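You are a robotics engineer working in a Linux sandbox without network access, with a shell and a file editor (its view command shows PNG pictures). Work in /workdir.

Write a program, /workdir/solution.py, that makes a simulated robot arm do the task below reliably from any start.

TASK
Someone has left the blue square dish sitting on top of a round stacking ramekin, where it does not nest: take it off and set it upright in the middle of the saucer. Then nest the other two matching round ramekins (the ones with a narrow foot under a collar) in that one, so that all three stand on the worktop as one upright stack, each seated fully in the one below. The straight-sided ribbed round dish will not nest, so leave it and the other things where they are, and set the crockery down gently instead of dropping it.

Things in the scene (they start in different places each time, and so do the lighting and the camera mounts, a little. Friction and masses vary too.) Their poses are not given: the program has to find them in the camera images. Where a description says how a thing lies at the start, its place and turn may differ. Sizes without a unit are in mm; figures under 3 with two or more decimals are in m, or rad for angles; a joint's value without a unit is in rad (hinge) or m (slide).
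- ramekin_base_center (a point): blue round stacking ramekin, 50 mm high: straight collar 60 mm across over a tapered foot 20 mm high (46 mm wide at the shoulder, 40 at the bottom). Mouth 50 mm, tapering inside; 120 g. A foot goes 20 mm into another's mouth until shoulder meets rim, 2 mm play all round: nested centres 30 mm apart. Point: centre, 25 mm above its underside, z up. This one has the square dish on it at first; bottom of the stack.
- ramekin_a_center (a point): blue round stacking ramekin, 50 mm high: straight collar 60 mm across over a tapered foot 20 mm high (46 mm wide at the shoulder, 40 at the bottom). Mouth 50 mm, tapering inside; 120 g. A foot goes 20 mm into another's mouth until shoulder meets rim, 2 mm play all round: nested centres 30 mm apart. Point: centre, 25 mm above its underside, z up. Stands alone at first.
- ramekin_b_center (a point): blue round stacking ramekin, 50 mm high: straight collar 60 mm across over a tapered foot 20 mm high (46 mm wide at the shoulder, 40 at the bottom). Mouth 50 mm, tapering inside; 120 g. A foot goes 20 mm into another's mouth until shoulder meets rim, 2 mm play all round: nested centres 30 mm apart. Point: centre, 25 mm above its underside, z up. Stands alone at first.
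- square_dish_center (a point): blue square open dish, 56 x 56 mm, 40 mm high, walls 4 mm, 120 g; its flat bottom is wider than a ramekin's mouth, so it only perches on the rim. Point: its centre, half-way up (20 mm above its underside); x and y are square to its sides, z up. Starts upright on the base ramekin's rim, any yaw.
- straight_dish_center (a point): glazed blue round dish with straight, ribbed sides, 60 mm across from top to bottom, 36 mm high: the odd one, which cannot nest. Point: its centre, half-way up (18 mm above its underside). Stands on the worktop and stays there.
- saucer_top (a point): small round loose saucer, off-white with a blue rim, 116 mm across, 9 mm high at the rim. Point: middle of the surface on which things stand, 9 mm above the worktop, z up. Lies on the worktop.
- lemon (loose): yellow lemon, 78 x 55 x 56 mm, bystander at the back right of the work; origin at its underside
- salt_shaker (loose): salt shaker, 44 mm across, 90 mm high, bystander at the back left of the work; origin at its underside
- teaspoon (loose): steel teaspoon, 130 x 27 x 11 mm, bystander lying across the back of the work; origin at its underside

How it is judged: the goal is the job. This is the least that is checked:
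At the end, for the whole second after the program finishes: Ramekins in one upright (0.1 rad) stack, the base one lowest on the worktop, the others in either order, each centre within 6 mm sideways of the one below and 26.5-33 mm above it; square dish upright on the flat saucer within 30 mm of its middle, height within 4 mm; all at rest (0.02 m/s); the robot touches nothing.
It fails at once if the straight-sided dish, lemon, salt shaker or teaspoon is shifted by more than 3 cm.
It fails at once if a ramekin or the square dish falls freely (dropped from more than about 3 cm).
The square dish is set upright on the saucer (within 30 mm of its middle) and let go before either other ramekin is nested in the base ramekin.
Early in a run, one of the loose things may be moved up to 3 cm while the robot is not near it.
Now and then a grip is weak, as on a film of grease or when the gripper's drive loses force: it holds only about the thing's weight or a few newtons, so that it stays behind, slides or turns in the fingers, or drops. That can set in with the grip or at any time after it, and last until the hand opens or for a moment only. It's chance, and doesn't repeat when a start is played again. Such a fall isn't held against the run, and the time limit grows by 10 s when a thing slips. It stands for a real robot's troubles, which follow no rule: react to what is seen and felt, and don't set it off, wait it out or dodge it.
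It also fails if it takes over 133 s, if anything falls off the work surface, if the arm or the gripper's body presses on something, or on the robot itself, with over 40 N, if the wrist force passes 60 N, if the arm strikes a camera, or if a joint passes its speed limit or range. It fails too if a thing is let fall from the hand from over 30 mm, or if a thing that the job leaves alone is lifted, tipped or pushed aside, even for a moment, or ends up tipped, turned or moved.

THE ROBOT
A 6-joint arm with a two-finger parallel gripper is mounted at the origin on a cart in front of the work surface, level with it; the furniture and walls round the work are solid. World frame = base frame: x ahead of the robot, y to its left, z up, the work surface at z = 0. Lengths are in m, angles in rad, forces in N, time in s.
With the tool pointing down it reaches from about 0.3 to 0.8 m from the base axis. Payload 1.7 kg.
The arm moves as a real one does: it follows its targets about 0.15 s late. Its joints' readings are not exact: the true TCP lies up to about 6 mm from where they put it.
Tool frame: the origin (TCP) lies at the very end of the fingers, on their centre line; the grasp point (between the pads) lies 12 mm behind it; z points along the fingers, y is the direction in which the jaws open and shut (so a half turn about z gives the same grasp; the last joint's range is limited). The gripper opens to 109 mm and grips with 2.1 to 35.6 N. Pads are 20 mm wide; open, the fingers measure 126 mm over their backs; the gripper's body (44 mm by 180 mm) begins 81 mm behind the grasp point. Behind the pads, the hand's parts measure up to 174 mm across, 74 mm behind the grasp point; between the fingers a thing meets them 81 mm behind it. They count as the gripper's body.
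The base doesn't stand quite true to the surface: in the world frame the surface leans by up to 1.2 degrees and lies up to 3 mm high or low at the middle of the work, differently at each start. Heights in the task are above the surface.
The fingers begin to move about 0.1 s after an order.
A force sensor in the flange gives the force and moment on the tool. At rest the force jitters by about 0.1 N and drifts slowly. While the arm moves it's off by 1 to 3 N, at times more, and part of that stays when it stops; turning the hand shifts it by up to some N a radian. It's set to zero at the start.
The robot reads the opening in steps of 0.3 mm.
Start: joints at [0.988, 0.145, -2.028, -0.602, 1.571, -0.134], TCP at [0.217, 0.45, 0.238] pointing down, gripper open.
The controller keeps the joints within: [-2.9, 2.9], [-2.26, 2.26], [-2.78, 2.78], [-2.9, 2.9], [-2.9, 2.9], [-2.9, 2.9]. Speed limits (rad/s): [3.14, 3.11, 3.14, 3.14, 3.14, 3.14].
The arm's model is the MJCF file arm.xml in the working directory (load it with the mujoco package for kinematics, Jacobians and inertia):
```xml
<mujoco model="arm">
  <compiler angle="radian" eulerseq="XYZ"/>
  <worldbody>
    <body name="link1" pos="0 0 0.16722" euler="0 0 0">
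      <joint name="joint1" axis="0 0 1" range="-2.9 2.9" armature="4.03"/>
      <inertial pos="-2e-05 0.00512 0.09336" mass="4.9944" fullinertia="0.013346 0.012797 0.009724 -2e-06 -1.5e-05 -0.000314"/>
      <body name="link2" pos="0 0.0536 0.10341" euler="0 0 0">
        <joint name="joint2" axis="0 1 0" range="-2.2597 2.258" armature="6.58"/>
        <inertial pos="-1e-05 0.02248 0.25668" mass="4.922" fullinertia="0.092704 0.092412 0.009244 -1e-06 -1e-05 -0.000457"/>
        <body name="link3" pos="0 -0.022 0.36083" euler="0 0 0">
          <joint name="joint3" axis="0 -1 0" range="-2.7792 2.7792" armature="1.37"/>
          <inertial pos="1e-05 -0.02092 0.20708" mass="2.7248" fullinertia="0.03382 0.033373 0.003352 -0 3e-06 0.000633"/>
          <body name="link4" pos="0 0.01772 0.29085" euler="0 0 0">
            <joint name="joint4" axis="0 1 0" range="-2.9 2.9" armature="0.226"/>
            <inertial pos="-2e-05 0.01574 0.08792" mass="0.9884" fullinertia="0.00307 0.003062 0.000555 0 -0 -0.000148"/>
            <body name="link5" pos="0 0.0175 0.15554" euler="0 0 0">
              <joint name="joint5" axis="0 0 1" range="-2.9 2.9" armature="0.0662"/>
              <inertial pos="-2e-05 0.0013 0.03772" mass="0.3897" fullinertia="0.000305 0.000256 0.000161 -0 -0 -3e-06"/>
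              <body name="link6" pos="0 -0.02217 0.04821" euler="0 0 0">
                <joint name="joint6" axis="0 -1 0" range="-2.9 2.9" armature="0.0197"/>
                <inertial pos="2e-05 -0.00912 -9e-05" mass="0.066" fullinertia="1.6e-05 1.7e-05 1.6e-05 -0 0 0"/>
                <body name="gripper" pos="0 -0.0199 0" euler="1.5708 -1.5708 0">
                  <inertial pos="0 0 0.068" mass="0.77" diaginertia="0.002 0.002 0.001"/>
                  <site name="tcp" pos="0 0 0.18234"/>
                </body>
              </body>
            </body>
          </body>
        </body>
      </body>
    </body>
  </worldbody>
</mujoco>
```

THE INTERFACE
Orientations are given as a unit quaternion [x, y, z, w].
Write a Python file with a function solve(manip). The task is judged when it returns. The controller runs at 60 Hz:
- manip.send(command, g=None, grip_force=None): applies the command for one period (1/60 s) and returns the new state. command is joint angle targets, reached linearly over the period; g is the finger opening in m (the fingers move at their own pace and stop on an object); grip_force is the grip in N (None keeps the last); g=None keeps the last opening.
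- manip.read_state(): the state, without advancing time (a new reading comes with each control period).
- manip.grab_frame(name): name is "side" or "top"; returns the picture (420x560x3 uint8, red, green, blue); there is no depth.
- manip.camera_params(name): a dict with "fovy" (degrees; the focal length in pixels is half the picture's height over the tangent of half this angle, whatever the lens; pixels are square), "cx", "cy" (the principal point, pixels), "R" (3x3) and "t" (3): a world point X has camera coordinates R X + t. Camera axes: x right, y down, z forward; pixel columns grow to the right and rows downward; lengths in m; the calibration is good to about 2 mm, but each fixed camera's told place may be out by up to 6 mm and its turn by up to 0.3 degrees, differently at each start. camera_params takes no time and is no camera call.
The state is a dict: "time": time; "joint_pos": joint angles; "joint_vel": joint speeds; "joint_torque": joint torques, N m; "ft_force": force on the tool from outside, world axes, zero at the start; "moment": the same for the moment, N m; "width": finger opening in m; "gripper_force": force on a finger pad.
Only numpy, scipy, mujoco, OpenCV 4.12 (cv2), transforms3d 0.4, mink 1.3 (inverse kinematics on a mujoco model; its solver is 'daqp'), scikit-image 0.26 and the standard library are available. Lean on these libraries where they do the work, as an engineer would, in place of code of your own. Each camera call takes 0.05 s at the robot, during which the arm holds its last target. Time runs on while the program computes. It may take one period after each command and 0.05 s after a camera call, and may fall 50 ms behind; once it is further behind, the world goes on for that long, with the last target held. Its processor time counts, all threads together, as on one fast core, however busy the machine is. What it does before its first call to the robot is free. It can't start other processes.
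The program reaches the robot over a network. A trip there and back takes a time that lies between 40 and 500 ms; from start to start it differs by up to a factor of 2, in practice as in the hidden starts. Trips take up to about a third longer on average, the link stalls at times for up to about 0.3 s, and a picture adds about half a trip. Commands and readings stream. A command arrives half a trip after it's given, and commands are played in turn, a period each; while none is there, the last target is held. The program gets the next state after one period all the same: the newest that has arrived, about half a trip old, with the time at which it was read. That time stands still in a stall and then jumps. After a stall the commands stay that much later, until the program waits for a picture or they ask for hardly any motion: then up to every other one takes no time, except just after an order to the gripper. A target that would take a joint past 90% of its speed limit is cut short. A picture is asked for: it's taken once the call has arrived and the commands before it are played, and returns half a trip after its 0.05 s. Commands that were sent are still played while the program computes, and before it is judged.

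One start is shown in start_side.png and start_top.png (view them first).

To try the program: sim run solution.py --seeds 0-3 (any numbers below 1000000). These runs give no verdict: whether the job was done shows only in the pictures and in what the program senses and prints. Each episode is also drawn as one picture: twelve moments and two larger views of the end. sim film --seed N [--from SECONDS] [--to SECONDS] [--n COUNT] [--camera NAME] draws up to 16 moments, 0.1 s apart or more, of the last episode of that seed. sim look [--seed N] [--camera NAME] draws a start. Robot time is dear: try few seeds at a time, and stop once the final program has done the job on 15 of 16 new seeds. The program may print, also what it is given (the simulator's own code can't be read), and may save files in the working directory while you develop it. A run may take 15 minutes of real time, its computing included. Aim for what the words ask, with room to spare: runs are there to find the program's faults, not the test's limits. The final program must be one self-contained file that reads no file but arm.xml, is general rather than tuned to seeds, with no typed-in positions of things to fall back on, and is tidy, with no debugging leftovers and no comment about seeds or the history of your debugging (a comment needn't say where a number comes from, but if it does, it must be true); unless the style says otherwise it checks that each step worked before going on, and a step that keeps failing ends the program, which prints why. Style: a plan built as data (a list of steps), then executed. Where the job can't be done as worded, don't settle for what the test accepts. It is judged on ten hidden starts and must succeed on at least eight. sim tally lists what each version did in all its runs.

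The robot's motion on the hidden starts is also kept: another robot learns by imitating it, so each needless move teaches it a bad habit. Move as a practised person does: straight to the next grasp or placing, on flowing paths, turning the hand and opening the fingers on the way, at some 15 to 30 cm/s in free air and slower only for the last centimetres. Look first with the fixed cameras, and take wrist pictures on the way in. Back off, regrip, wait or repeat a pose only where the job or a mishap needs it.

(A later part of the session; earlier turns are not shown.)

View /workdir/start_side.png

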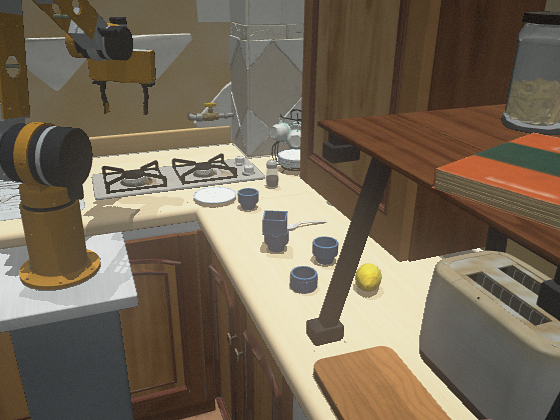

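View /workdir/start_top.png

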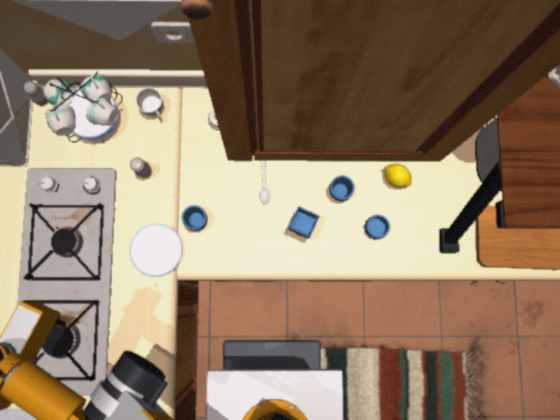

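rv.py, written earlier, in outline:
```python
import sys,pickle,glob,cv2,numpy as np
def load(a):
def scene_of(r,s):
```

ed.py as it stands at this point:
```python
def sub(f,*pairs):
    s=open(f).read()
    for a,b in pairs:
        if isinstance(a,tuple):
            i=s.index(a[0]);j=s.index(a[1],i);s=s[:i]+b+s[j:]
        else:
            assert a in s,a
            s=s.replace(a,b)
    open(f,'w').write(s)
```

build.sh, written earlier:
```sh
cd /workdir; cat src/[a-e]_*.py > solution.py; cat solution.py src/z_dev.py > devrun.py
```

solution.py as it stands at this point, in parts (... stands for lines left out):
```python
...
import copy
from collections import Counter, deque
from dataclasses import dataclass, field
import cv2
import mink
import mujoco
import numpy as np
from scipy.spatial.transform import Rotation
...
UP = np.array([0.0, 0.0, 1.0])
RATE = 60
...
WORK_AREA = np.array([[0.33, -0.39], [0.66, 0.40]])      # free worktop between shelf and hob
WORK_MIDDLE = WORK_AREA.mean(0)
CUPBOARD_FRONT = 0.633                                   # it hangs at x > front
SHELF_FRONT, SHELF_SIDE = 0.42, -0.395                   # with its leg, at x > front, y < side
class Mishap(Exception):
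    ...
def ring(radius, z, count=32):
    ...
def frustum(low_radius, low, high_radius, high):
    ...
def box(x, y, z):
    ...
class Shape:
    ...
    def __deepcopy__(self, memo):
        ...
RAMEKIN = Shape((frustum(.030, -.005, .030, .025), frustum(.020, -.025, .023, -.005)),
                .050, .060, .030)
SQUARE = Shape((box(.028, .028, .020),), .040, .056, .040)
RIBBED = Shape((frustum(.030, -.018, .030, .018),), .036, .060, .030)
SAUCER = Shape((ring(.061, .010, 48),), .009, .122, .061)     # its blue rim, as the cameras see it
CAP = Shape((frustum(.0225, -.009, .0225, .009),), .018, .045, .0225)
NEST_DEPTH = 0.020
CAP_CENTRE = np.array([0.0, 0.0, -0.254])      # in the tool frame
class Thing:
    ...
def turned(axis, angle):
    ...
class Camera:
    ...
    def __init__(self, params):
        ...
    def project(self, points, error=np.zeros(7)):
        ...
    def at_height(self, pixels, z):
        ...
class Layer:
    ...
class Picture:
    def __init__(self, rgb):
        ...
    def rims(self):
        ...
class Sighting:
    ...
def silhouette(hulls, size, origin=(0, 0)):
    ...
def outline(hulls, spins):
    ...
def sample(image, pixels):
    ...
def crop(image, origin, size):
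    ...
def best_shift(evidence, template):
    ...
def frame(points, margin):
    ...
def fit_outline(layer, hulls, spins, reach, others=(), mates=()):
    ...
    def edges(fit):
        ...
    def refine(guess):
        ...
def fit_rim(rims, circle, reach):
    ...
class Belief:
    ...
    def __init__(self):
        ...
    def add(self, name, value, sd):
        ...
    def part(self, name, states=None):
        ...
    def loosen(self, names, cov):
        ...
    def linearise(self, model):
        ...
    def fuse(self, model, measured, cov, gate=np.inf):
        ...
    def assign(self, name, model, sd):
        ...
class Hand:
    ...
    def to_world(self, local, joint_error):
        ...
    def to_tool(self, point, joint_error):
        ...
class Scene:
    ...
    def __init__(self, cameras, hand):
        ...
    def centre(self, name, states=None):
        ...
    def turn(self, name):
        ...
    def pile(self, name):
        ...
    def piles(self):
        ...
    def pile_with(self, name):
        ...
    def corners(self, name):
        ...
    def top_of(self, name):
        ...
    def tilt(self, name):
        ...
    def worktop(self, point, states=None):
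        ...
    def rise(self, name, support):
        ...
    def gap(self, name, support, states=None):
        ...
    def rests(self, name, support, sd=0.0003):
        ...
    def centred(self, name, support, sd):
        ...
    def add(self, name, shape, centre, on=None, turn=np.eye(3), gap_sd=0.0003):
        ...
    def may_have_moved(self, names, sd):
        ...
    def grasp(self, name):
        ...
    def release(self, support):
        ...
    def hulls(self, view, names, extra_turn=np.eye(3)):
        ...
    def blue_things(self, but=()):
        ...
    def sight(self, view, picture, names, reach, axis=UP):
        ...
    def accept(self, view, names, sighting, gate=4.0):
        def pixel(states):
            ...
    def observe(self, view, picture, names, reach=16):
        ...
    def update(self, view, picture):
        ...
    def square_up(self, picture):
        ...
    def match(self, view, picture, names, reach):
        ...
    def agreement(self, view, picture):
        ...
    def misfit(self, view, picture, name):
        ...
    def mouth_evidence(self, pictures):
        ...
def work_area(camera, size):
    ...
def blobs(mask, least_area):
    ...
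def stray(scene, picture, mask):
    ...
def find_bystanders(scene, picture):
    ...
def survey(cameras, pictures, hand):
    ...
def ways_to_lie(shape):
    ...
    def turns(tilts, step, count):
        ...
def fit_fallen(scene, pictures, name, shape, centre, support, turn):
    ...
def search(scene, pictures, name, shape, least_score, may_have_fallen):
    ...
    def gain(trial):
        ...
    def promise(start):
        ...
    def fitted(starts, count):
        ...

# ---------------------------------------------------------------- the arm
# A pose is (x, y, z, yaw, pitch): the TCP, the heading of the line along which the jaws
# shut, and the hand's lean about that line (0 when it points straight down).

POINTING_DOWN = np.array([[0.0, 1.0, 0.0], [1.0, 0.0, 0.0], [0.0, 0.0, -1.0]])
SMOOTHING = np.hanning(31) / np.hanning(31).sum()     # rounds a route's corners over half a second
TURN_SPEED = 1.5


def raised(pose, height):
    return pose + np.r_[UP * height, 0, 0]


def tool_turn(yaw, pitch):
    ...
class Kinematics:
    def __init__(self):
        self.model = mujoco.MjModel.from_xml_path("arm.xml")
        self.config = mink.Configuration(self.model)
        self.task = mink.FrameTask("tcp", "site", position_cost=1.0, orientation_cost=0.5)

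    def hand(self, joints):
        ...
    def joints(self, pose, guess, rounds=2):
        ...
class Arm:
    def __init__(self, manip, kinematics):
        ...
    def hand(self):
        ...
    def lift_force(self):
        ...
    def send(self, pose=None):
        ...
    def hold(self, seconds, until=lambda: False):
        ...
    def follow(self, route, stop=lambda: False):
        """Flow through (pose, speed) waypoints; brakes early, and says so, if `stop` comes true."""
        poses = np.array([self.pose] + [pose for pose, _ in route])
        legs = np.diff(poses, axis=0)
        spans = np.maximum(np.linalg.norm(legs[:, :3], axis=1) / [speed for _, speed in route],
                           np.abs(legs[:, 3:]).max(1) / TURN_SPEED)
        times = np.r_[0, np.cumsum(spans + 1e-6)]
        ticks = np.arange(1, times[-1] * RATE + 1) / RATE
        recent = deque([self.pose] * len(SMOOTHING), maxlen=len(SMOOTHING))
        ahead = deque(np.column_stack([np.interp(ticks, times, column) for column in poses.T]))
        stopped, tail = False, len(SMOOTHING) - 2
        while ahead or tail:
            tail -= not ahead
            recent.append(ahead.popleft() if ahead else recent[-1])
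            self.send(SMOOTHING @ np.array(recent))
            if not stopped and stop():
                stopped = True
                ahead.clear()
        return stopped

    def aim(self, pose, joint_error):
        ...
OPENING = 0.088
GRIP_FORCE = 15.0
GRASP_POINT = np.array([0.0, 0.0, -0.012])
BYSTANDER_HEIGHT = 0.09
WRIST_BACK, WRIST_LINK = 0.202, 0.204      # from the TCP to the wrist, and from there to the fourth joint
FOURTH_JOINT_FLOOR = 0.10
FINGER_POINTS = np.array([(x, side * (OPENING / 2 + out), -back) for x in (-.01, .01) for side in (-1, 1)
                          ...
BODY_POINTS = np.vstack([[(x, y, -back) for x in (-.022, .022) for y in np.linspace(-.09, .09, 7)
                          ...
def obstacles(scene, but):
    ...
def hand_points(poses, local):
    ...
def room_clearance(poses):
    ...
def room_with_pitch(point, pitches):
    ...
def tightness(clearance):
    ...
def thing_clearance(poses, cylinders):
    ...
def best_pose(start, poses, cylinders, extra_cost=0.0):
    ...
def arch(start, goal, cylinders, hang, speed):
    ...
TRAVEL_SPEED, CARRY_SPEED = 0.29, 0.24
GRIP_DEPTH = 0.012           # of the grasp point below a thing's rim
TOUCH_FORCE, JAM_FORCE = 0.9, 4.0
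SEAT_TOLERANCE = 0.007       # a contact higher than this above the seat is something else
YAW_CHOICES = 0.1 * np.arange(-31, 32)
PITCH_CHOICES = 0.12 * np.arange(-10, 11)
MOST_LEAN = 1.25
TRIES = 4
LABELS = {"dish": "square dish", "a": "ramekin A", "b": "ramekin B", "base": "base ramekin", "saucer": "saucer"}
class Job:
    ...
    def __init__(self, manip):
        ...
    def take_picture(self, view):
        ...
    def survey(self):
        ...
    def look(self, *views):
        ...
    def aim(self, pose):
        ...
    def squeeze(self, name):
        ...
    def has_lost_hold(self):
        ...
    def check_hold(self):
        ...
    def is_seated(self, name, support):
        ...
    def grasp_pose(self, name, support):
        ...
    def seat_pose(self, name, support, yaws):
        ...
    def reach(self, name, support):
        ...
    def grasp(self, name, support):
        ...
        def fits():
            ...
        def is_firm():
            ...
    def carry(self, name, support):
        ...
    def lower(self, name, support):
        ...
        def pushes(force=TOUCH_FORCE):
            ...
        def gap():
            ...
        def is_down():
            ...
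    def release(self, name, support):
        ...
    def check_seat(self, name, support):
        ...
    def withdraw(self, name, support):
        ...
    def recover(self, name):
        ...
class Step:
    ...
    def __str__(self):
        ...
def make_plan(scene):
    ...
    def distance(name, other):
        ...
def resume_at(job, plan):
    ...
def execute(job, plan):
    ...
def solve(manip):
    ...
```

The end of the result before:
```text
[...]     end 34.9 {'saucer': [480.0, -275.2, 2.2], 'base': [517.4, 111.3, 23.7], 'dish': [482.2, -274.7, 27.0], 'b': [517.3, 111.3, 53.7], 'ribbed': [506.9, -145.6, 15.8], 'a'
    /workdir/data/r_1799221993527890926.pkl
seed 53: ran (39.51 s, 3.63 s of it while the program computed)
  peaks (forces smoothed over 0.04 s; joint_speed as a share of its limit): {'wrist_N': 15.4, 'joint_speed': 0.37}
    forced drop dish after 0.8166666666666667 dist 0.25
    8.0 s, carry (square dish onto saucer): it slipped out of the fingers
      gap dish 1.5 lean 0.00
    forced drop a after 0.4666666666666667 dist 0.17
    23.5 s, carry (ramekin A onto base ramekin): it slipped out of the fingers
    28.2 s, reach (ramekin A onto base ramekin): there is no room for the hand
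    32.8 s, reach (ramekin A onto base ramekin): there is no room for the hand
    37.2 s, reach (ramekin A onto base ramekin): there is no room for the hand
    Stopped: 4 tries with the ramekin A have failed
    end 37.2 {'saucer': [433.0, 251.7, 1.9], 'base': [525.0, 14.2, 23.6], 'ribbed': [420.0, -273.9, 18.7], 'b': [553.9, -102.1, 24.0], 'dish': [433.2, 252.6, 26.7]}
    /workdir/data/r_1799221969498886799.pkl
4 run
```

```bash
cd /workdir; python - <<'E'
from rv import *
T=[];K=Kinematics()
for k in ('2023644110316','2002842137145','1969498886799'):
    r=load(k);i,a,b=r['ev'][-1];sc=scene_of(r,b);pics={'top':Picture(r['frames'][i][1]),'side':Picture(r['frames'][i+1][1])}
    f=search(sc,pics,'a',RAMEKIN,.7,True);ax=f.turn('a')[:,2];print(f.centre('a'),ax)
    yaw=np.arctan2(ax[1],ax[0])+np.pi/2;p=np.arange(-1.2,1.21,.24);P=np.c_[np.tile(f.centre('a')+ax*.013,(len(p),1))-tool_turn(p*0+yaw,p)@GRASP_POINT,p*0+yaw,p]
    t=tool_turn(p*0+yaw,p);print(' later',np.arctan2(t[:,:,0]@ax,-t[:,:,2]@ax));print(' room',room_clearance(P)*1e3);print(' free',thing_clearance(P,obstacles(f,['a']))*1e3)
    T.append(np.hstack([draw(f,'top',r['frames'][i][1],3)[420:900,330:1330],draw(f,'side',r['frames'][i+1][1],3)[480:960,540:1080]]))
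cv2.imwrite('m1.png',np.vstack(T))
r=load('2023644110316');q=np.array([l[0] for l in r['log']]);v=np.abs(np.diff(q,axis=0))*60;i=v.max(1).argmax();print(v.max(0),r['log'][i][2]['time'],q[i],q.min(0),q.max(0))
E
```

View /workdir/m1.png

```bash
cd /workdir; sim film --seed 50 --from 9 --to 25 --n 16
```

```text
[ 0.44 -0.18  0.03] [-0.37  0.93  0.01]
 later [-2.76 -2.52 -2.28 -2.04 -1.8  -1.56 -1.32 -1.08 -0.84 -0.6  -0.36]
 room [  -5.29   16.5    49.73   77.17   89.75  103.6    79.19   36.56  -13.36  -73.67 -150.22]
 free [-0.03 -0.41 -0.38  0.12  1.    0.48 -0.14 -0.44 -0.31  0.28  1.22]
[0.58 0.1  0.03] [0.65 0.65 0.39]
 later [-2.37 -2.13 -1.89 -1.65 -1.41 -1.17 -0.93 -0.69 -0.45 -0.21  0.03]
 room [-178.31 -106.06  -37.94   -2.44  -16.66  -30.8   -57.05  -80.89 -100.97 -119.84 -137.27]
 free [-9.93 -5.01 -4.37 -2.99 -0.82  2.14  0.21 -1.12 -1.83 -1.92 -1.4 ]
[0.59 0.2  0.02] [0.74 0.68 0.02]
 later [-2.75 -2.51 -2.27 -2.03 -1.79 -1.55 -1.31 -1.07 -0.83 -0.59 -0.35]
 room [-192.64 -125.3   -57.39  -17.83  -32.56  -47.2   -74.39  -99.1  -119.9  -143.02 -160.61]
 free [12.14 19.56 23.61 38.91 50.67 58.22 64.56 63.34 62.67 62.58 63.07]
[1.08 2.02 1.16 3.84 1.58 1.18] 19.8917 [-0.21  0.57 -2.53 -1.78  1.39  0.63] [-0.81 -0.22 -2.77 -2.63  1.34 -1.94] [ 0.99  1.31 -2.03 -0.61  2.63  1.51]
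```

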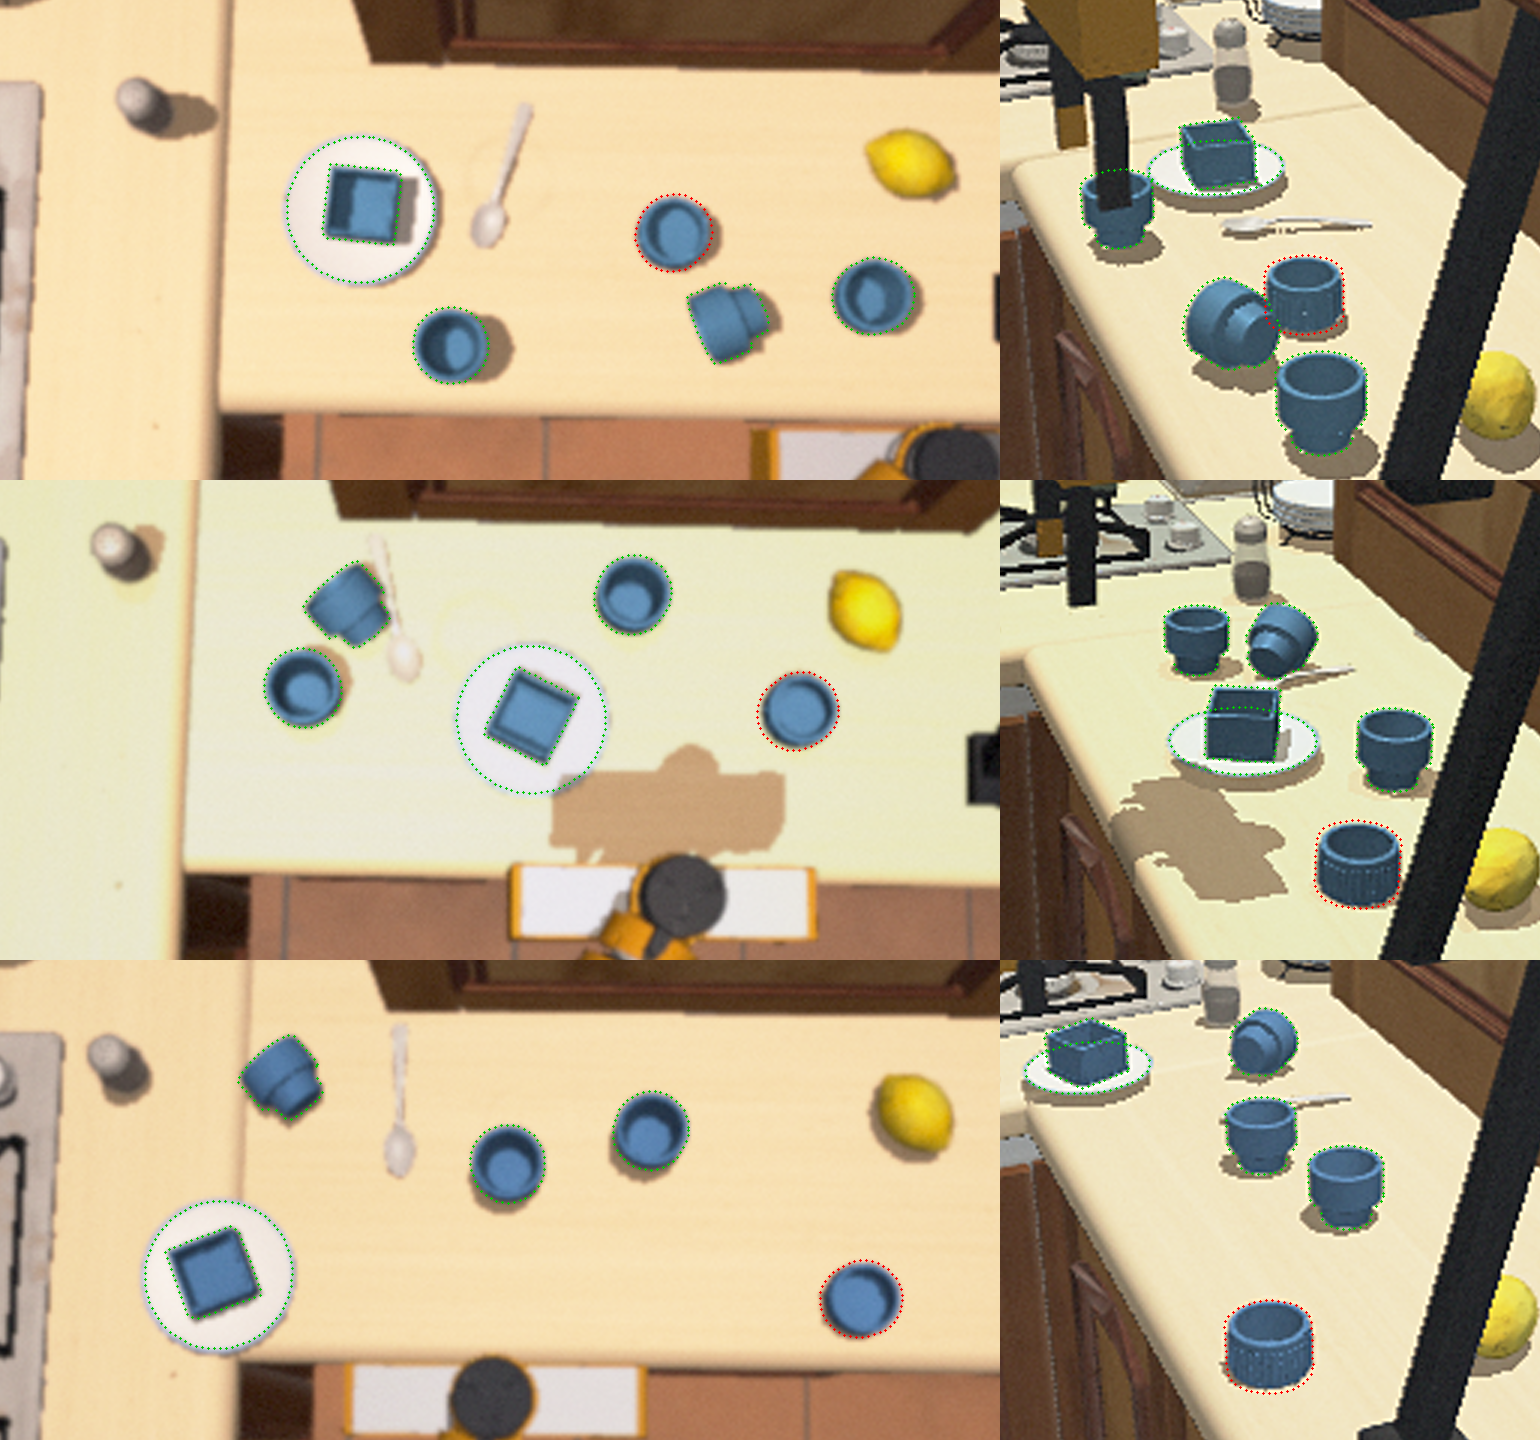

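```text
picture: /workdir/pics/part_0_50.png
```

```bash
cd /workdir; python - <<'E'
from rv import *
K=Kinematics()
for f in sorted(glob.glob('data/r_*'))[-19:]:
    r=pickle.load(open(f,'rb'));q=np.array([l[2]['joint_pos'] for l in r['log']]);c=np.array([l[0] for l in r['log']]);i=q[:,2].argmin();P=np.array([K.hand(x).pos for x in c[::3]])
    print(f[-12:],'j3min %.2f'%q[i,2],'t %.1f'%r['log'][i][2]['time'],K.hand(q[i]).pos,'j6',np.abs(q[:,5]).max().round(2),'v',(np.abs(np.diff(c,axis=0))*60).max(0),'vmax %.2f'%(np.linalg.norm(np.diff(P,axis=0),axis=1).max()*20))
E
```

View /workdir/pics/part_0_50.png

```text
12121971.pkl j3min -2.46 t 13.6 [0.44 0.01 0.03] j6 0.56 v [0.63 0.69 0.7  0.99 0.   0.73] vmax 0.29
26343928.pkl j3min -2.57 t 3.0 [0.35 0.08 0.17] j6 1.76 v [0.81 0.61 0.63 0.67 0.   1.87] vmax 0.29
20124989.pkl j3min -2.33 t 14.6 [ 0.46 -0.08  0.1 ] j6 1.15 v [0.61 0.56 0.69 0.65 0.   0.71] vmax 0.29
31184319.pkl j3min -2.57 t 29.7 [0.45 0.03 0.13] j6 0.92 v [0.63 0.65 0.54 0.69 0.12 0.73] vmax 0.29
82815218.pkl j3min -2.35 t 7.2 [0.46 0.02 0.09] j6 0.92 v [0.6  0.52 0.35 0.62 0.   0.93] vmax 0.29
93984504.pkl j3min -2.48 t 3.0 [0.37 0.12 0.17] j6 1.55 v [0.74 0.53 0.58 0.65 0.   0.92] vmax 0.29
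00915340.pkl j3min -2.48 t 14.2 [ 0.43 -0.05  0.03] j6 1.52 v [0.72 0.73 0.73 1.06 0.   0.94] vmax 0.29
07089039.pkl j3min -2.65 t 3.3 [0.33 0.03 0.17] j6 0.75 v [0.88 0.6  0.8  0.68 0.   0.55] vmax 0.29
37399103.pkl j3min -2.54 t 26.0 [0.43 0.02 0.1 ] j6 0.89 v [0.68 0.53 0.56 0.63 0.04 0.49] vmax 0.29
59630787.pkl j3min -2.56 t 23.6 [0.4  0.01 0.09] j6 0.65 v [0.72 0.55 0.53 0.72 0.   0.61] vmax 0.29
11615474.pkl j3min -2.41 t 3.0 [0.38 0.16 0.18] j6 0.65 v [0.7  0.59 0.66 0.89 0.   0.73] vmax 0.29
41857612.pkl j3min -2.61 t 2.9 [0.34 0.05 0.18] j6 1.82 v [0.85 0.79 0.67 0.7  0.15 0.91] vmax 0.29
22315724.pkl j3min -2.55 t 2.9 [0.36 0.09 0.17] j6 0.85 v [0.79 0.7  0.62 0.72 0.   0.58] vmax 0.29
27959609.pkl j3min -2.50 t 2.9 [0.38 0.13 0.18] j6 1.67 v [0.77 0.65 0.64 0.88 0.46 0.9 ] vmax 0.29
25943496.pkl j3min -2.40 t 15.4 [ 0.45 -0.03  0.03] j6 0.67 v [0.63 0.56 0.6  0.63 0.   0.72] vmax 0.29
98886799.pkl j3min -2.57 t 33.7 [0.33 0.01 0.2 ] j6 0.48 v [0.65 0.87 0.62 0.8  0.   1.22] vmax 0.29
27890926.pkl j3min -2.45 t 15.6 [0.44 0.02 0.04] j6 0.57 v [0.61 0.77 0.64 1.01 0.   0.61] vmax 0.29
42137145.pkl j3min -2.61 t 13.5 [ 0.38 -0.04  0.17] j6 0.82 v [0.74 1.26 0.9  2.24 0.24 1.04] vmax 0.29
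44110316.pkl j3min -2.77 t 15.9 [ 0.39 -0.    0.13] j6 1.94 v [1.08 2.02 1.16 3.84 1.58 1.18] vmax 0.29
```

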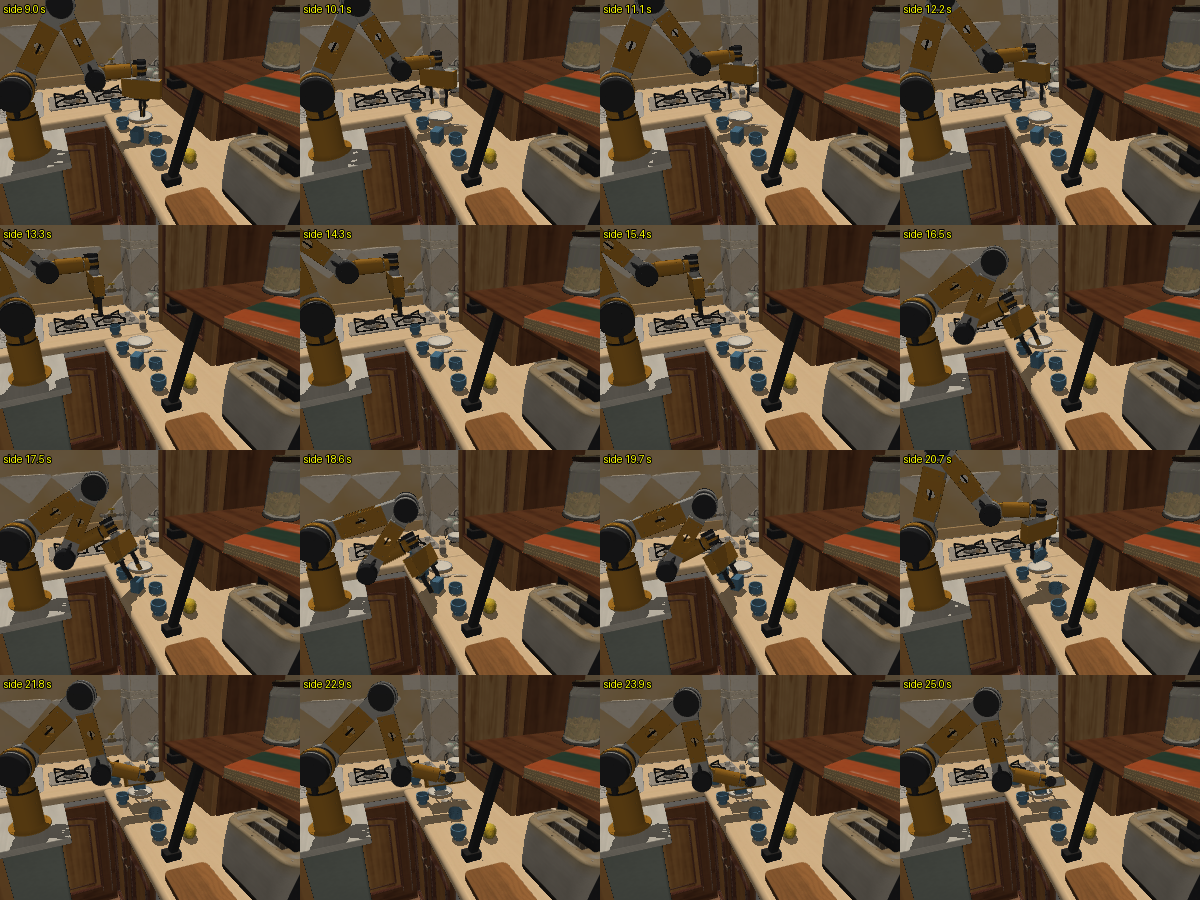

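```bash
cd /workdir; python - <<'E'
from ed import sub
sub('src/d_motion.py',
("TURN_SPEED = 1.5\n","TURN_SPEEDS = np.array([1.4, 0.7])                    # of yaw and pitch\n"),
("np.abs(legs[:, 3:]).max(1) / TURN_SPEED)","(np.abs(legs[:, 3:]) / TURN_SPEEDS).max(1))"),
("        self.config = mink","        self.model.jnt_range[:] += [0.05, -0.05]          # stay off the stops\n        self.config = mink"))
E
sh build.sh; cat solution.py; awk 'length>115' solution.py | wc -l
```

```text
"""Move a square dish from a ramekin to the saucer, then nest three ramekins.

The outlines of the crockery and of the arm's black wrist cap are fitted in the two
fixed cameras.  A Kalman filter turns these sightings into the places of the things,
the lean of the worktop and the errors of the cameras and joints, so that the hand is
steered to where the things really are.  The job is a list of steps (make_plan) that
execute() runs; each step checks its result and raises Mishap if it did not work.
"""
import copy
from collections import Counter, deque
from dataclasses import dataclass, field

import cv2
import mink
import mujoco
import numpy as np
from scipy.spatial.transform import Rotation

cv2.setNumThreads(1)

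UP = np.array([0.0, 0.0, 1.0])
RATE = 60

# The fixed room.
WORK_AREA = np.array([[0.33, -0.39], [0.66, 0.40]])      # free worktop between shelf and hob
WORK_MIDDLE = WORK_AREA.mean(0)
CUPBOARD_FRONT = 0.633                                   # it hangs at x > front
SHELF_FRONT, SHELF_SIDE = 0.42, -0.395                   # with its leg, at x > front, y < side


class Mishap(Exception):
    """A step did not have the effect it should have had."""


# ---------------------------------------------------------------- shapes

def ring(radius, z, count=32):
    angle = np.linspace(0, 2 * np.pi, count, endpoint=False)
    return np.c_[radius * np.cos(angle), radius * np.sin(angle), np.full(count, z)]


def frustum(low_radius, low, high_radius, high):
    return np.vstack([ring(low_radius, low), ring(high_radius, high)])


def box(x, y, z):
    return np.array([(i, j, k) for i in (-x, x) for j in (-y, y) for k in (-z, z)])


@dataclass(frozen=True)
class Shape:
    parts: tuple          # corners of convex pieces, about the centre
    height: float
    width: float          # between the pads
    radius: float         # of the footprint

    def __deepcopy__(self, memo):
        return self


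RAMEKIN = Shape((frustum(.030, -.005, .030, .025), frustum(.020, -.025, .023, -.005)),
                .050, .060, .030)
SQUARE = Shape((box(.028, .028, .020),), .040, .056, .040)
RIBBED = Shape((frustum(.030, -.018, .030, .018),), .036, .060, .030)
SAUCER = Shape((ring(.061, .010, 48),), .009, .122, .061)     # its blue rim, as the cameras see it
CAP = Shape((frustum(.0225, -.009, .0225, .009),), .018, .045, .0225)
NEST_DEPTH = 0.020
CAP_CENTRE = np.array([0.0, 0.0, -0.254])      # in the tool frame


@dataclass
class Thing:
    shape: Shape
    turn: np.ndarray = field(default_factory=lambda: np.eye(3))   # in the tool frame while held
    on: str = None        # the crockery that it stands on


def turned(axis, angle):
    return Rotation.from_rotvec(np.asarray(axis) * angle).as_matrix()


# ---------------------------------------------------------------- pictures

class Camera:
    """A pinhole camera; `error` holds its turn (3), shift (3) and focal error (1)."""

    def __init__(self, params):
        self.R, self.t = np.array(params["R"]), np.array(params["t"])
        self.focal = 210 / np.tan(np.radians(params["fovy"]) / 2)
        self.centre = np.array([params["cx"], params["cy"]])
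        self.eye = -self.R.T @ self.t

    def project(self, points, error=np.zeros(7)):
        local = points @ self.R.T + self.t
        local = local + np.cross(error[..., :3], local) + error[..., 3:6]
        return self.centre + self.focal * (1 + error[..., 6:]) * local[..., :2] / local[..., 2:]

    def at_height(self, pixels, z):
        """Where the rays through the pixels cross the level z."""
        flat = (np.asarray(pixels) - self.centre) / self.focal
        ray = np.concatenate([flat, np.ones_like(flat[..., :1])], -1) @ self.R
        return self.eye + ray * (z - self.eye[2]) / ray[..., 2:]


@dataclass
class Layer:
    """What a picture says about things of one colour."""
    inside: np.ndarray    # 1 where the colour is
    clear: np.ndarray     # 1 where it is surely absent, not just hidden
    level: np.ndarray     # rises steeply across an outline, going outward


class Picture:
    def __init__(self, rgb):
        self.size = rgb.shape[:2]
        self.planes = [np.float32(plane) for plane in cv2.split(rgb)]
        red, _, blue = self.planes
        lit = rgb[rgb.shape[0] // 2::4, ::4].reshape(-1, 3).astype(float)
        lit = lit[lit[:, 0] >= np.percentile(lit[:, 0], 88)]
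        cream = np.median(lit[:, 2] / lit[:, 0])          # blue over red on the lit worktop
        # Glare veils parts of a picture in the worktop's colour: it shows as a lift of the darkest tones.
        darkest = cv2.erode(cv2.blur(np.uint8(red), (3, 3)), np.ones((41, 41), np.uint8))
        veil = np.float32(cv2.blur(darkest.clip(35, 145) - 35, (15, 15)))
        blueness = blue - np.float32(cream) * red
        needed = (17 + 0.5 * (1 - cream) * (red - veil)) * (1 - veil / 150)
        is_blue = (blueness > needed) & (red < np.minimum(veil + 125, 175))
        red, blue = red - np.minimum(veil, 80), blue - 0.6 * np.minimum(veil, 80)
        is_black = (np.maximum(red, blue) < 80) & (np.abs(blue - red) < 20)
        may_hide = (red < 70) | (blue < 0.4 * red)        # dark or orange: the arm, the furniture, the lemon
        tint = red[is_blue].sum() / (blue[is_blue].sum() + 1)
        self.blue = Layer(np.float32(is_blue), np.float32(~is_blue & ~may_hide), np.float32(red - tint * blue))
        self.black = Layer(np.float32(is_black), np.float32(red > 90), red)

    def rims(self):
        """Strength of thin pale blue lines, such as the saucer's rim."""
        red, _, blue = self.planes
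        warmth = cv2.GaussianBlur(red - 0.6 * blue, (0, 0), 0.6)
        lines = cv2.morphologyEx(warmth, cv2.MORPH_BLACKHAT, np.ones((5, 5), np.uint8))
        return np.minimum(lines, 20) * (blue > 105)


@dataclass
class Sighting:
    shift: np.ndarray     # pixels from where the thing was expected
    cov: np.ndarray
    angle: float          # turn about the axis that was asked for
    angle_sd: float
    share: float          # part of the outline that was found
    better: bool          # whether the outline fits clearly better here than where it was expected
    vacated: bool         # whether bare background shows where it was expected


def silhouette(hulls, size, origin=(0, 0)):
    mask = np.zeros(size, np.uint8)
    for hull in hulls:
        corners = cv2.convexHull(np.int32(np.round((hull - origin) * 16)))
        cv2.fillConvexPoly(mask, corners, 1, shift=4)
    return mask


def outline(hulls, spins):
    """Points, outward normals and motion per radian along the outline of convex pieces."""
    pieces = []
    for hull, spin in zip(hulls, spins):
        order = cv2.convexHull(np.float32(hull), returnPoints=False)[:, 0]
        loop = np.c_[hull, spin][np.r_[order, order[0]]]
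        edge = np.diff(loop[:, :2], axis=0)
        length = np.linalg.norm(edge, axis=1)
        along = np.r_[0, np.cumsum(length)]
        at = np.arange(0.5, along[-1], 1.0)
        samples = np.column_stack([np.interp(at, along, column) for column in loop.T])
        normal = np.c_[edge[:, 1], -edge[:, 0]] / (length[:, None] + 1e-9)
        limit = (normal * loop[:-1, :2]).sum(1)
        pieces.append((np.c_[samples, normal[np.searchsorted(along, at) - 1]], normal, limit))
    kept = []
    for i, (rows, _, _) in enumerate(pieces):
        for j, (_, normal, limit) in enumerate(pieces):
            if i != j:
                rows = rows[(rows[:, :2] @ normal.T - limit).max(1) > 0.7]
        kept.append(rows)
    rows = np.vstack(kept)
    return rows[:, :2], rows[:, 4:], rows[:, 2:4]


def sample(image, pixels):
    return cv2.remap(image, np.float32(pixels), None, cv2.INTER_LINEAR)


def crop(image, origin, size):
    """The part of an image with its first pixel at origin and the size (rows, columns)."""
    return cv2.getRectSubPix(image, size[::-1], tuple(origin + (np.array(size[::-1]) - 1) / 2))


def best_shift(evidence, template):
    """The whole-pixel shift from the middle of the evidence at which the template matches best."""
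    score = cv2.matchTemplate(evidence, template, cv2.TM_CCORR)
    shifts = np.indices(score.shape)[::-1].reshape(2, -1).T - (np.array(score.shape[::-1]) - 1) / 2
    return shifts[np.argmax(score.ravel() - 0.5 * np.linalg.norm(shifts, axis=1))]


def frame(points, margin):
    """Origin and size of a window around the points."""
    origin = np.floor(points.min(0)) - margin
    return origin, tuple(int(n) for n in (points.max(0) - origin + margin + 2)[::-1])


def fit_outline(layer, hulls, spins, reach, others=(), mates=()):
    """Fit projected convex pieces to a layer.

    What the pieces in `others` cover is ignored; `mates`, which stand in the same pile,
    may share edges with it and are only kept from attracting the search.
    """
    origin, size = frame(np.vstack(hulls), reach + 4)
    hulls = [hull - origin for hull in hulls]
    free = 1 - cv2.dilate(silhouette(others, size, origin), np.ones((3, 3), np.uint8))
    inside, clear = (crop(mask, origin, size) * free for mask in (layer.inside, layer.clear))
    level = crop(layer.level, origin, size)
    body = silhouette(hulls, size)
    template = np.float32(2.0 * body - cv2.dilate(body, np.ones((5, 5), np.uint8)))
    start = best_shift(inside * (1 - silhouette(mates, size, origin)) - clear, template[reach:-reach, reach:-reach])

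    points, normals, spin = outline(hulls, spins)
    slope = np.c_[normals, (normals * spin).sum(1), np.ones(len(points))]
    prior = np.diag(1 / np.array([6.0, 6.0, 0.5, 0.3]) ** 2)
    steps = np.arange(-2.5, 2.6, 0.5)

    def edges(fit):
        """Where an edge was found, how far out, and the share that agrees; fit = shift, angle, swelling."""
        probe = (points + fit[:2] + fit[2] * spin)[:, None] + normals[:, None] * steps[:, None]
        rise = np.diff(sample(level, probe), axis=1).clip(0) ** 2 + 1e-6
        offset = rise @ (steps[:-1] + 0.25) / rise.sum(1) - fit[3]
        found = (sample(inside, probe[:, :2]).mean(1) > 0.7) & (sample(clear, probe[:, -2:]).mean(1) > 0.7)
        return found, offset, np.mean(found & (np.abs(offset) < 0.9))

    def refine(guess):
        fit = guess.copy()
        for tolerance in (2.0, 1.0, 0.6, 0.6):
            found, offset, share = edges(fit)
            weight = found / (1 + (offset / tolerance) ** 2) ** 2 / 0.6 ** 2
            cov = np.linalg.inv(slope.T * weight @ slope + prior)
            fit += cov @ (slope.T @ (weight * offset) + prior @ (guess - fit))
        return fit, cov, share

    fit, cov, share = refine(np.zeros(4))
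    if start.any():
        far = refine(np.r_[start, 0.0, 0.0])
        if far[2] > share + 0.05:
            fit, cov, share = far
    return Sighting(fit[:2], cov[:2, :2] + 0.15 ** 2 * np.eye(2), fit[2], cov[2, 2] ** 0.5, share,
                    better=share > edges(np.zeros(4))[2] + 0.15, vacated=clear[body > 0].mean() > 0.07)


def fit_rim(rims, circle, reach):
    """Fit a projected circle to the thin lines in a picture."""
    origin, size = frame(circle, 3)
    template = np.zeros(size, np.uint8)
    cv2.polylines(template, [np.int32((circle - origin) * 16)], True, 255, 1, cv2.LINE_AA, 4)
    corner, window = frame(circle, 3 + np.array(reach))
    shift = best_shift(crop(rims, corner, window), np.float32(template) / 255)
    normals = (np.roll(circle, 1, 0) - np.roll(circle, -1, 0)) @ [[0, 1], [-1, 0]]
    normals /= np.linalg.norm(normals, axis=1, keepdims=True)
    steps = np.arange(-2.0, 2.1, 0.5)
    for _ in range(3):
        strength = sample(rims, (circle + shift)[:, None] + normals[:, None] * steps[:, None]) + 1e-3
        offset = strength ** 2 @ steps / (strength ** 2).sum(1)
        found = (strength.max(1) > 6) & (np.abs(offset) < 1.0)
        cov = np.linalg.inv(normals.T * found @ normals + 0.01 * np.eye(2))
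        shift = shift + cov @ (normals.T @ (found * offset))
    return Sighting(shift, cov + 0.5 ** 2 * np.eye(2), 0.0, np.inf, found.mean(),
                    better=found.mean() > 0.4, vacated=True)


# ---------------------------------------------------------------- estimation

class Belief:
    """Extended Kalman filter on named blocks.  A model maps (a stack of) states to vectors."""

    def __init__(self):
        self.blocks, self.x, self.P = {}, np.zeros(0), np.zeros((0, 0))

    def add(self, name, value, sd):
        """Start a block, or start it afresh."""
        if name not in self.blocks:
            self.blocks[name] = slice(len(self.x), len(self.x) + len(value))
            self.x, self.P = np.pad(self.x, (0, len(value))), np.pad(self.P, (0, len(value)))
        self.assign(name, lambda states: np.tile(value, (len(states), 1)), sd)

    def part(self, name, states=None):
        return (self.x if states is None else states)[..., self.blocks[name]]

    def loosen(self, names, cov):
        """Add one and the same unknown change to each of the blocks."""
        for first in names:
            for second in names:
                self.P[self.blocks[first], self.blocks[second]] += cov

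    def linearise(self, model):
        values = model(self.x + 1e-6 * np.eye(len(self.x) + 1, len(self.x), -1))
        return values[0], (values[1:] - values[0]).T / 1e-6

    def fuse(self, model, measured, cov, gate=np.inf):
        """Take in a measurement, unless it is more than `gate` deviations off."""
        value, H = self.linearise(model)
        weight = np.linalg.inv(H @ self.P @ H.T + cov)
        if (measured - value) @ weight @ (measured - value) > gate ** 2:
            return False
        gain = self.P @ H.T @ weight
        self.x = self.x + gain @ (measured - value)
        keep = np.eye(len(self.x)) - gain @ H
        self.P = keep @ self.P @ keep.T + gain @ cov @ gain.T
        return True

    def assign(self, name, model, sd):
        """Replace a block by a function of the state."""
        value, H = self.linearise(model)
        step = np.eye(len(self.x))
        step[self.blocks[name]] = H
        self.x[self.blocks[name]] = value
        self.P = step @ self.P @ step.T
        self.loosen([name], np.diag(np.broadcast_to(sd, len(value)) ** 2))


@dataclass
class Hand:
    """The tool frame according to the joints' readings, and its Jacobian."""
    pos: np.ndarray
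    rot: np.ndarray
    jac: np.ndarray

    def to_world(self, local, joint_error):
        twist, arm = joint_error @ self.jac.T, local @ self.rot.T
        return self.pos + twist[..., :3] + arm + np.cross(twist[..., 3:], arm)

    def to_tool(self, point, joint_error):
        twist, arm = joint_error @ self.jac.T, point - self.pos
        return (arm - twist[..., :3] - np.cross(twist[..., 3:], arm)) @ self.rot


class Scene:
    """Where everything is.  A thing's block is its centre, in the tool frame while it is held."""

    def __init__(self, cameras, hand):
        self.cameras = cameras
        self.things = {}
        self.bystanders = np.zeros((0, 2))
        self.held = None
        self.hand = hand
        self.belief = Belief()
< truncated lines 349-824 >
...URTH_JOINT_FLOOR)


def room_with_pitch(point, pitches):
    """For each pitch, the room that a hand at the point has when it is turned the best way."""
    grid = np.linspace(-np.pi / 2, np.pi / 2, 27)
    poses = np.array([(*point, yaw, pitch) for pitch in grid for yaw in np.arange(-12, 3) * np.pi / 12])
    return np.interp(pitches, grid, room_clearance(poses).reshape(len(grid), -1).max(1))


def tightness(clearance):
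    return (np.maximum(0.021 - clearance, 0) / 0.005) ** 2


def thing_clearance(poses, cylinders):
    points = hand_points(poses, np.vstack([FINGER_POINTS, BODY_POINTS]))[:, :, None]
    across = np.hypot(points[..., 0] - cylinders[:, 0], points[..., 1] - cylinders[:, 1]) - cylinders[:, 2]
    return np.maximum(across, points[..., 2] - cylinders[:, 3]).min((1, 2))


def best_pose(start, poses, cylinders, extra_cost=0.0):
    """Of the candidate poses, the one with room round the hand that takes the least turning."""
    last_joint = np.arctan2(poses[:, 1], poses[:, 0]) - poses[:, 3] - np.pi / 2
    room = np.min([room_clearance(poses)] + [room_clearance(raised(start + part * (poses - start), 0.05))
                                             for part in (0.2, 0.4, 0.6, 0.8)], axis=0)
    near = cylinders[np.linalg.norm(cylinders[:, :2] - poses[0, :2], axis=1) < 0.25]
    free = thing_clearance(poses, near) if len(near) else np.ones(len(poses))
    cost = ((poses[:, 3] - start[3]) ** 2 + 0.25 * last_joint ** 2 + extra_cost
            + 0.7 * np.cos(poses[:, 3]) ** 2              # jaws along y hide least from the side camera
            + tightness(room) + 0.7 * tightness(free))
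    cost[(np.abs(last_joint) > 2.5) | (room < 0.006) | (free < 0.002)] = np.inf
    if np.isinf(cost.min()):
        raise Mishap("there is no room for the hand")
    return poses[np.argmin(cost)]


def arch(start, goal, cylinders, hang, speed):
    """Waypoints up, over whatever is on the way, and down; `hang` is the load's depth below the TCP."""
    parts = np.linspace(0, 1, 25)
    line = start + parts[:, None] * (goal - start)
    below = np.linalg.norm(line[:, None, :2] - cylinders[:, :2], axis=2) < cylinders[:, 2] + 0.065
    need = (below * cylinders[:, 3]).max(1).clip(0.01) + hang + 0.022
    need = np.maximum(need, min(0.14 * max(abs(start[4]), abs(goal[4])), 0.12))   # a leaning hand sweeps low
    need[[0, -1]] = np.maximum(need[[0, -1]], [start[2], goal[2]])
    route, at = [(np.r_[start[:2], need[0], start[3:]], 0.18)], 0
    while at < len(parts) - 1:                         # a taut string over the heights needed
        slopes = (need[at + 1:] - need[at]) / (parts[at + 1:] - parts[at])
        at += 1 + np.flatnonzero(slopes > slopes.max() - 1e-9)[-1]
        route.append((np.r_[line[at, :2], need[at], line[at, 3:]], speed))
    return route + [(goal, 0.14)]


# ---------------------------------------------------------------- the steps

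TRAVEL_SPEED, CARRY_SPEED = 0.29, 0.24
GRIP_DEPTH = 0.012           # of the grasp point below a thing's rim
TOUCH_FORCE, JAM_FORCE = 0.9, 4.0
SEAT_TOLERANCE = 0.007       # a contact higher than this above the seat is something else
YAW_CHOICES = 0.1 * np.arange(-31, 32)
PITCH_CHOICES = 0.12 * np.arange(-10, 11)
MOST_LEAN = 1.25
TRIES = 4
LABELS = {"dish": "square dish", "a": "ramekin A", "b": "ramekin B", "base": "base ramekin", "saucer": "saucer"}


class Job:
    """The steps that a plan is made of, and what they share."""

    def __init__(self, manip):
        kinematics = Kinematics()
        self.manip = manip
        self.arm = Arm(manip, kinematics)
        self.cameras = {view: Camera(manip.camera_params(view)) for view in ("top", "side")}
        self.scene = None
        self.pictures = {}       # the newest from each camera
        self.seen = set()        # things seen since the last grasp

    def take_picture(self, view):
        self.pictures[view] = Picture(self.manip.grab_frame(view))
        self.arm.state = self.manip.read_state()
        return self.pictures[view]

    def survey(self):
        for tries_left in reversed(range(TRIES)):
            for view in self.cameras:
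                self.take_picture(view)
            try:
                self.scene = survey(self.cameras, self.pictures, self.arm.hand())
                return
            except Mishap:
                if not tries_left:
                    raise

    def look(self, *views):
        self.arm.hold(0.15)                            # the arm lags behind its targets
        for view in views:
            picture = self.take_picture(view)
            self.scene.hand = self.arm.hand()
            self.seen |= self.scene.update(view, picture)

    def aim(self, pose):
        return self.arm.aim(pose, self.scene.belief.part("joints"))

    def squeeze(self, name):
        """By how much the jaws are closer together than the thing is wide."""
        return self.scene.things[name].shape.width - self.arm.state["width"]

    def has_lost_hold(self):
        return self.squeeze(self.scene.held) > 0.008

    def check_hold(self):
        if self.has_lost_hold():
            raise Mishap("it slipped out of the fingers")

    def is_seated(self, name, support):
        scene = self.scene
        off_centre = np.linalg.norm((scene.centre(name) - scene.centre(support))[:2])
        return (scene.things[name].on == support and off_centre < (0.012 if support == "saucer" else 0.005)
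                and scene.tilt(name) < 0.1 and abs(scene.gap(name, support)) < 0.004)

    def grasp_pose(self, name, support):
        """A grasp below the rim.  For a fallen thing the jaws shut along the line to right it about."""
        scene = self.scene
        shape, turn = scene.things[name].shape, scene.turn(name)
        axis = turn[:, 2]
        if shape is SQUARE:
            lines = [side for side in turn.T[:2] if abs(side[2]) < 0.35]
        else:
            lines = [np.cross(UP, axis)] if scene.tilt(name) > 0.25 else []
        yaws = [np.arctan2(line[1], line[0]) + k * np.pi for line in lines for k in range(-2, 3)]
        yaw, pitch = (grid.ravel() for grid in np.meshgrid(yaws or self.arm.pose[3] + YAW_CHOICES, PITCH_CHOICES))
        turns = tool_turn(yaw, pitch)
        later_pitch = np.arctan2(turns[:, :, 0] @ axis, -turns[:, :, 2] @ axis)      # when it is set down
        lean = np.maximum(np.abs(pitch), np.abs(later_pitch))
        usable = lean < min(MOST_LEAN, scene.tilt(name) / 2 + 0.55)
        if not usable.any():
            raise Mishap("it lies too far over to be righted")
        seat = scene.centre(support) + UP * scene.rise(name, support)
        cost = 6 * lean + tightness(room_with_pitch(seat, later_pitch))
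        point = scene.centre(name) + axis * (shape.height / 2 - GRIP_DEPTH)
        poses = np.c_[point - turns @ GRASP_POINT, yaw, pitch]
        others = obstacles(scene, [name, scene.things[name].on])
        return self.aim(best_pose(self.arm.pose, poses[usable], others, cost[usable]))

    def seat_pose(self, name, support, yaws):
        """The pose that puts the held thing upright in the middle of its support."""
        scene = self.scene
        axis = scene.things[name].turn[:, 2]
        pitch = np.full(len(yaws), np.arctan2(axis[0], -axis[2]))
        centre = scene.centre(support) + UP * scene.rise(name, support)
        poses = np.c_[centre - tool_turn(yaws, pitch) @ scene.belief.part(name), yaws, pitch]
        others = obstacles(scene, [name, support, scene.things[support].on])
        return self.aim(best_pose(self.arm.pose, poses, others))

    def reach(self, name, support):
        """Bring the open fingers down round the thing."""
        arm, scene = self.arm, self.scene
        arm.opening = OPENING
        goal = self.grasp_pose(name, support)
        if name in self.seen:
            arm.follow(arch(arm.pose, goal, obstacles(scene, []), 0.0, TRAVEL_SPEED))
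            return
        # It has not been seen lately and may have been moved: look again just above it.
        above = np.r_[goal[:2], scene.top_of(name) + 0.025, goal[3:]]
        arm.follow(arch(arm.pose, above, obstacles(scene, []), 0.0, TRAVEL_SPEED))
        self.look("top", "side")
        goal = self.grasp_pose(name, support)
        arm.follow([(raised(goal, 0.04), 0.12), (goal, 0.12)])

    def grasp(self, name, support):
        arm = self.arm

        def fits():
            return -0.002 < self.squeeze(name) < 0.005

        def is_firm():
            return fits() and arm.state["gripper_force"] > 0.6 * GRIP_FORCE

        self.seen.clear()
        arm.opening = 0.0
        self.look("top")
        if not arm.hold(0.6, until=is_firm) and fits():
            print(f"The grip on the {LABELS[name]} feels weak: gripping again.")
            arm.opening = OPENING
            arm.hold(0.3)
            arm.opening = 0.0
            arm.hold(0.7)
            arm.hold(0.8, until=is_firm)
        if not is_firm():
            raise Mishap(f"no firm grip, with the jaws {arm.state['width'] * 1000:.0f} mm apart")
        self.scene.hand = arm.hand()
        self.scene.grasp(name)

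    def carry(self, name, support):
        """Bring the thing to just above its support, and see how it sits in the hand."""
        arm, scene = self.arm, self.scene
        seat = self.seat_pose(name, support, arm.pose[3] + YAW_CHOICES)
        hang = scene.things[name].shape.height / 2 - tool_turn(*seat[3:])[2] @ scene.belief.part(name)
        above = np.r_[seat[:2], scene.top_of(support) + hang + 0.018, seat[3:]]
        arm.follow(arch(arm.pose, above, obstacles(scene, [name]), hang, CARRY_SPEED), self.has_lost_hold)
        self.check_hold()
        self.look("side")
        self.check_hold()

    def lower(self, name, support):
        """Set the thing down until the wrist feels the support take its weight."""
        arm, scene = self.arm, self.scene
        seat = self.seat_pose(name, support, arm.pose[3:4])
        arm.hold(0.1)
        free_force = arm.lift_force()

        def pushes(force=TOUCH_FORCE):
            return arm.lift_force() > free_force + force

        def gap():
            scene.hand = arm.hand()
            return scene.gap(name, support)

        def is_down():
            if pushes(JAM_FORCE) and gap() > SEAT_TOLERANCE:
                raise Mishap("it met something above its seat")
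            self.check_hold()
            return pushes() and gap() < SEAT_TOLERANCE

        lined_up = raised(seat, arm.pose[2] - seat[2] - 0.006)
        arm.follow([(lined_up, 0.06), (raised(seat, 0.005), 0.06), (raised(seat, -0.0006), 0.025)],
                   stop=lambda: pushes(JAM_FORCE) or self.has_lost_hold())
        if not (arm.hold(0.5, until=is_down) or arm.follow([(raised(seat, -0.007), 0.003)], stop=is_down)):
            raise Mishap("there was no support under it")

    def release(self, name, support):
        arm, scene = self.arm, self.scene
        arm.opening = OPENING
        scene.hand = arm.hand()
        scene.release(support)
        self.look(*(("top", "side") if support == "saucer" else ("side",)))
        if not arm.hold(1.0, until=lambda: self.squeeze(name) < -0.015):
            raise Mishap("the fingers did not open")
        self.check_seat(name, support)

    def check_seat(self, name, support):
        sighting = self.scene.sight("side", self.pictures["side"], [name], 10)
        displaced = sighting.share > 0.2 and not self.scene.accept("side", [name], sighting) and sighting.better
        if displaced or not self.is_seated(name, support):
            raise Mishap("it is not seated where it was put")

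    def withdraw(self, name, support):
        self.arm.follow([(raised(self.arm.pose, 0.07), 0.18)])
        self.look("side")
        self.check_seat(name, support)

    def recover(self, name):
        """After a mishap: keep a thing that is still held, otherwise find out where it is now."""
        arm = self.arm
        if self.scene.held:
            if not self.has_lost_hold():
                return
            self.scene.held = None
        shape = self.scene.things.pop(name).shape
        arm.opening = OPENING
        clear = np.r_[arm.pose[:2], max(arm.pose[2], 0.11), arm.pose[3:]]
        y = np.clip(arm.pose[1], -0.25, 0.25)
        aside = [np.array([0.33, y - step * np.sign(y), 0.2, -np.pi / 2, 0.0]) for step in (0.0, 0.25)]
        # The arm may hide it and it may still be rolling: only a clear, upright sighting will do from close by.
        for viewpoint, least_score in zip((clear, *aside), (1.0, 0.7, 0.4)):
            arm.follow([(viewpoint, 0.2)])
            self.look("top")
            self.take_picture("side")
            found = search(self.scene, self.pictures, name, shape, least_score, viewpoint is not clear)
            if found:
                self.scene = found
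                self.seen = {name} if found.tilt(name) < 0.25 else set()
                return
        raise Mishap(f"the {LABELS[name]} cannot be found upright or on its side")


# ---------------------------------------------------------------- the plan


@dataclass(frozen=True)
class Step:
    action: object        # a method of Job
    thing: str
    support: str

    def __str__(self):
        return f"{self.action.__name__} ({LABELS[self.thing]} onto {LABELS[self.support]})"


def make_plan(scene):
    """Dish to the saucer, then the two ramekins, in the order that makes the way shortest."""
    def distance(name, other):
        return np.linalg.norm(scene.centre(name) - scene.centre(other))

    first, second = sorted(("a", "b"), key=lambda name: distance(name, "saucer") - distance(name, "base"))
    moves = [("dish", "saucer"), (first, "base"), (second, first)]
    actions = [Job.reach, Job.grasp, Job.carry, Job.lower, Job.release]
    return [Step(action, *move) for move in moves for action in actions] + [Step(Job.withdraw, *moves[-1])]


def resume_at(job, plan):
    """The index of the first step that is still to be done."""
    action = Job.carry if job.scene.held else Job.reach
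    return next((index for index, step in enumerate(plan)
                 if step.action is action and not job.is_seated(step.thing, step.support)), len(plan))


def execute(job, plan):
    index, failures = 0, Counter()
    while index < len(plan):
        step = plan[index]
        try:
            step.action(job, step.thing, step.support)
            index += 1
        except Mishap as mishap:
            print(f"{job.arm.state['time']:.1f} s, {step}: {mishap}")
            failures[step.thing] += 1
            if failures[step.thing] == TRIES:
                raise Mishap(f"{TRIES} tries with the {LABELS[step.thing]} have failed") from mishap
            job.recover(step.thing)
            index = resume_at(job, plan)


def solve(manip):
    job = Job(manip)
    try:
        job.survey()
        execute(job, make_plan(job.scene))
    except Mishap as mishap:
        print(f"Stopped: {mishap}")
    else:
        print("Done: the dish is on the saucer and the ramekins are nested.")
3
```

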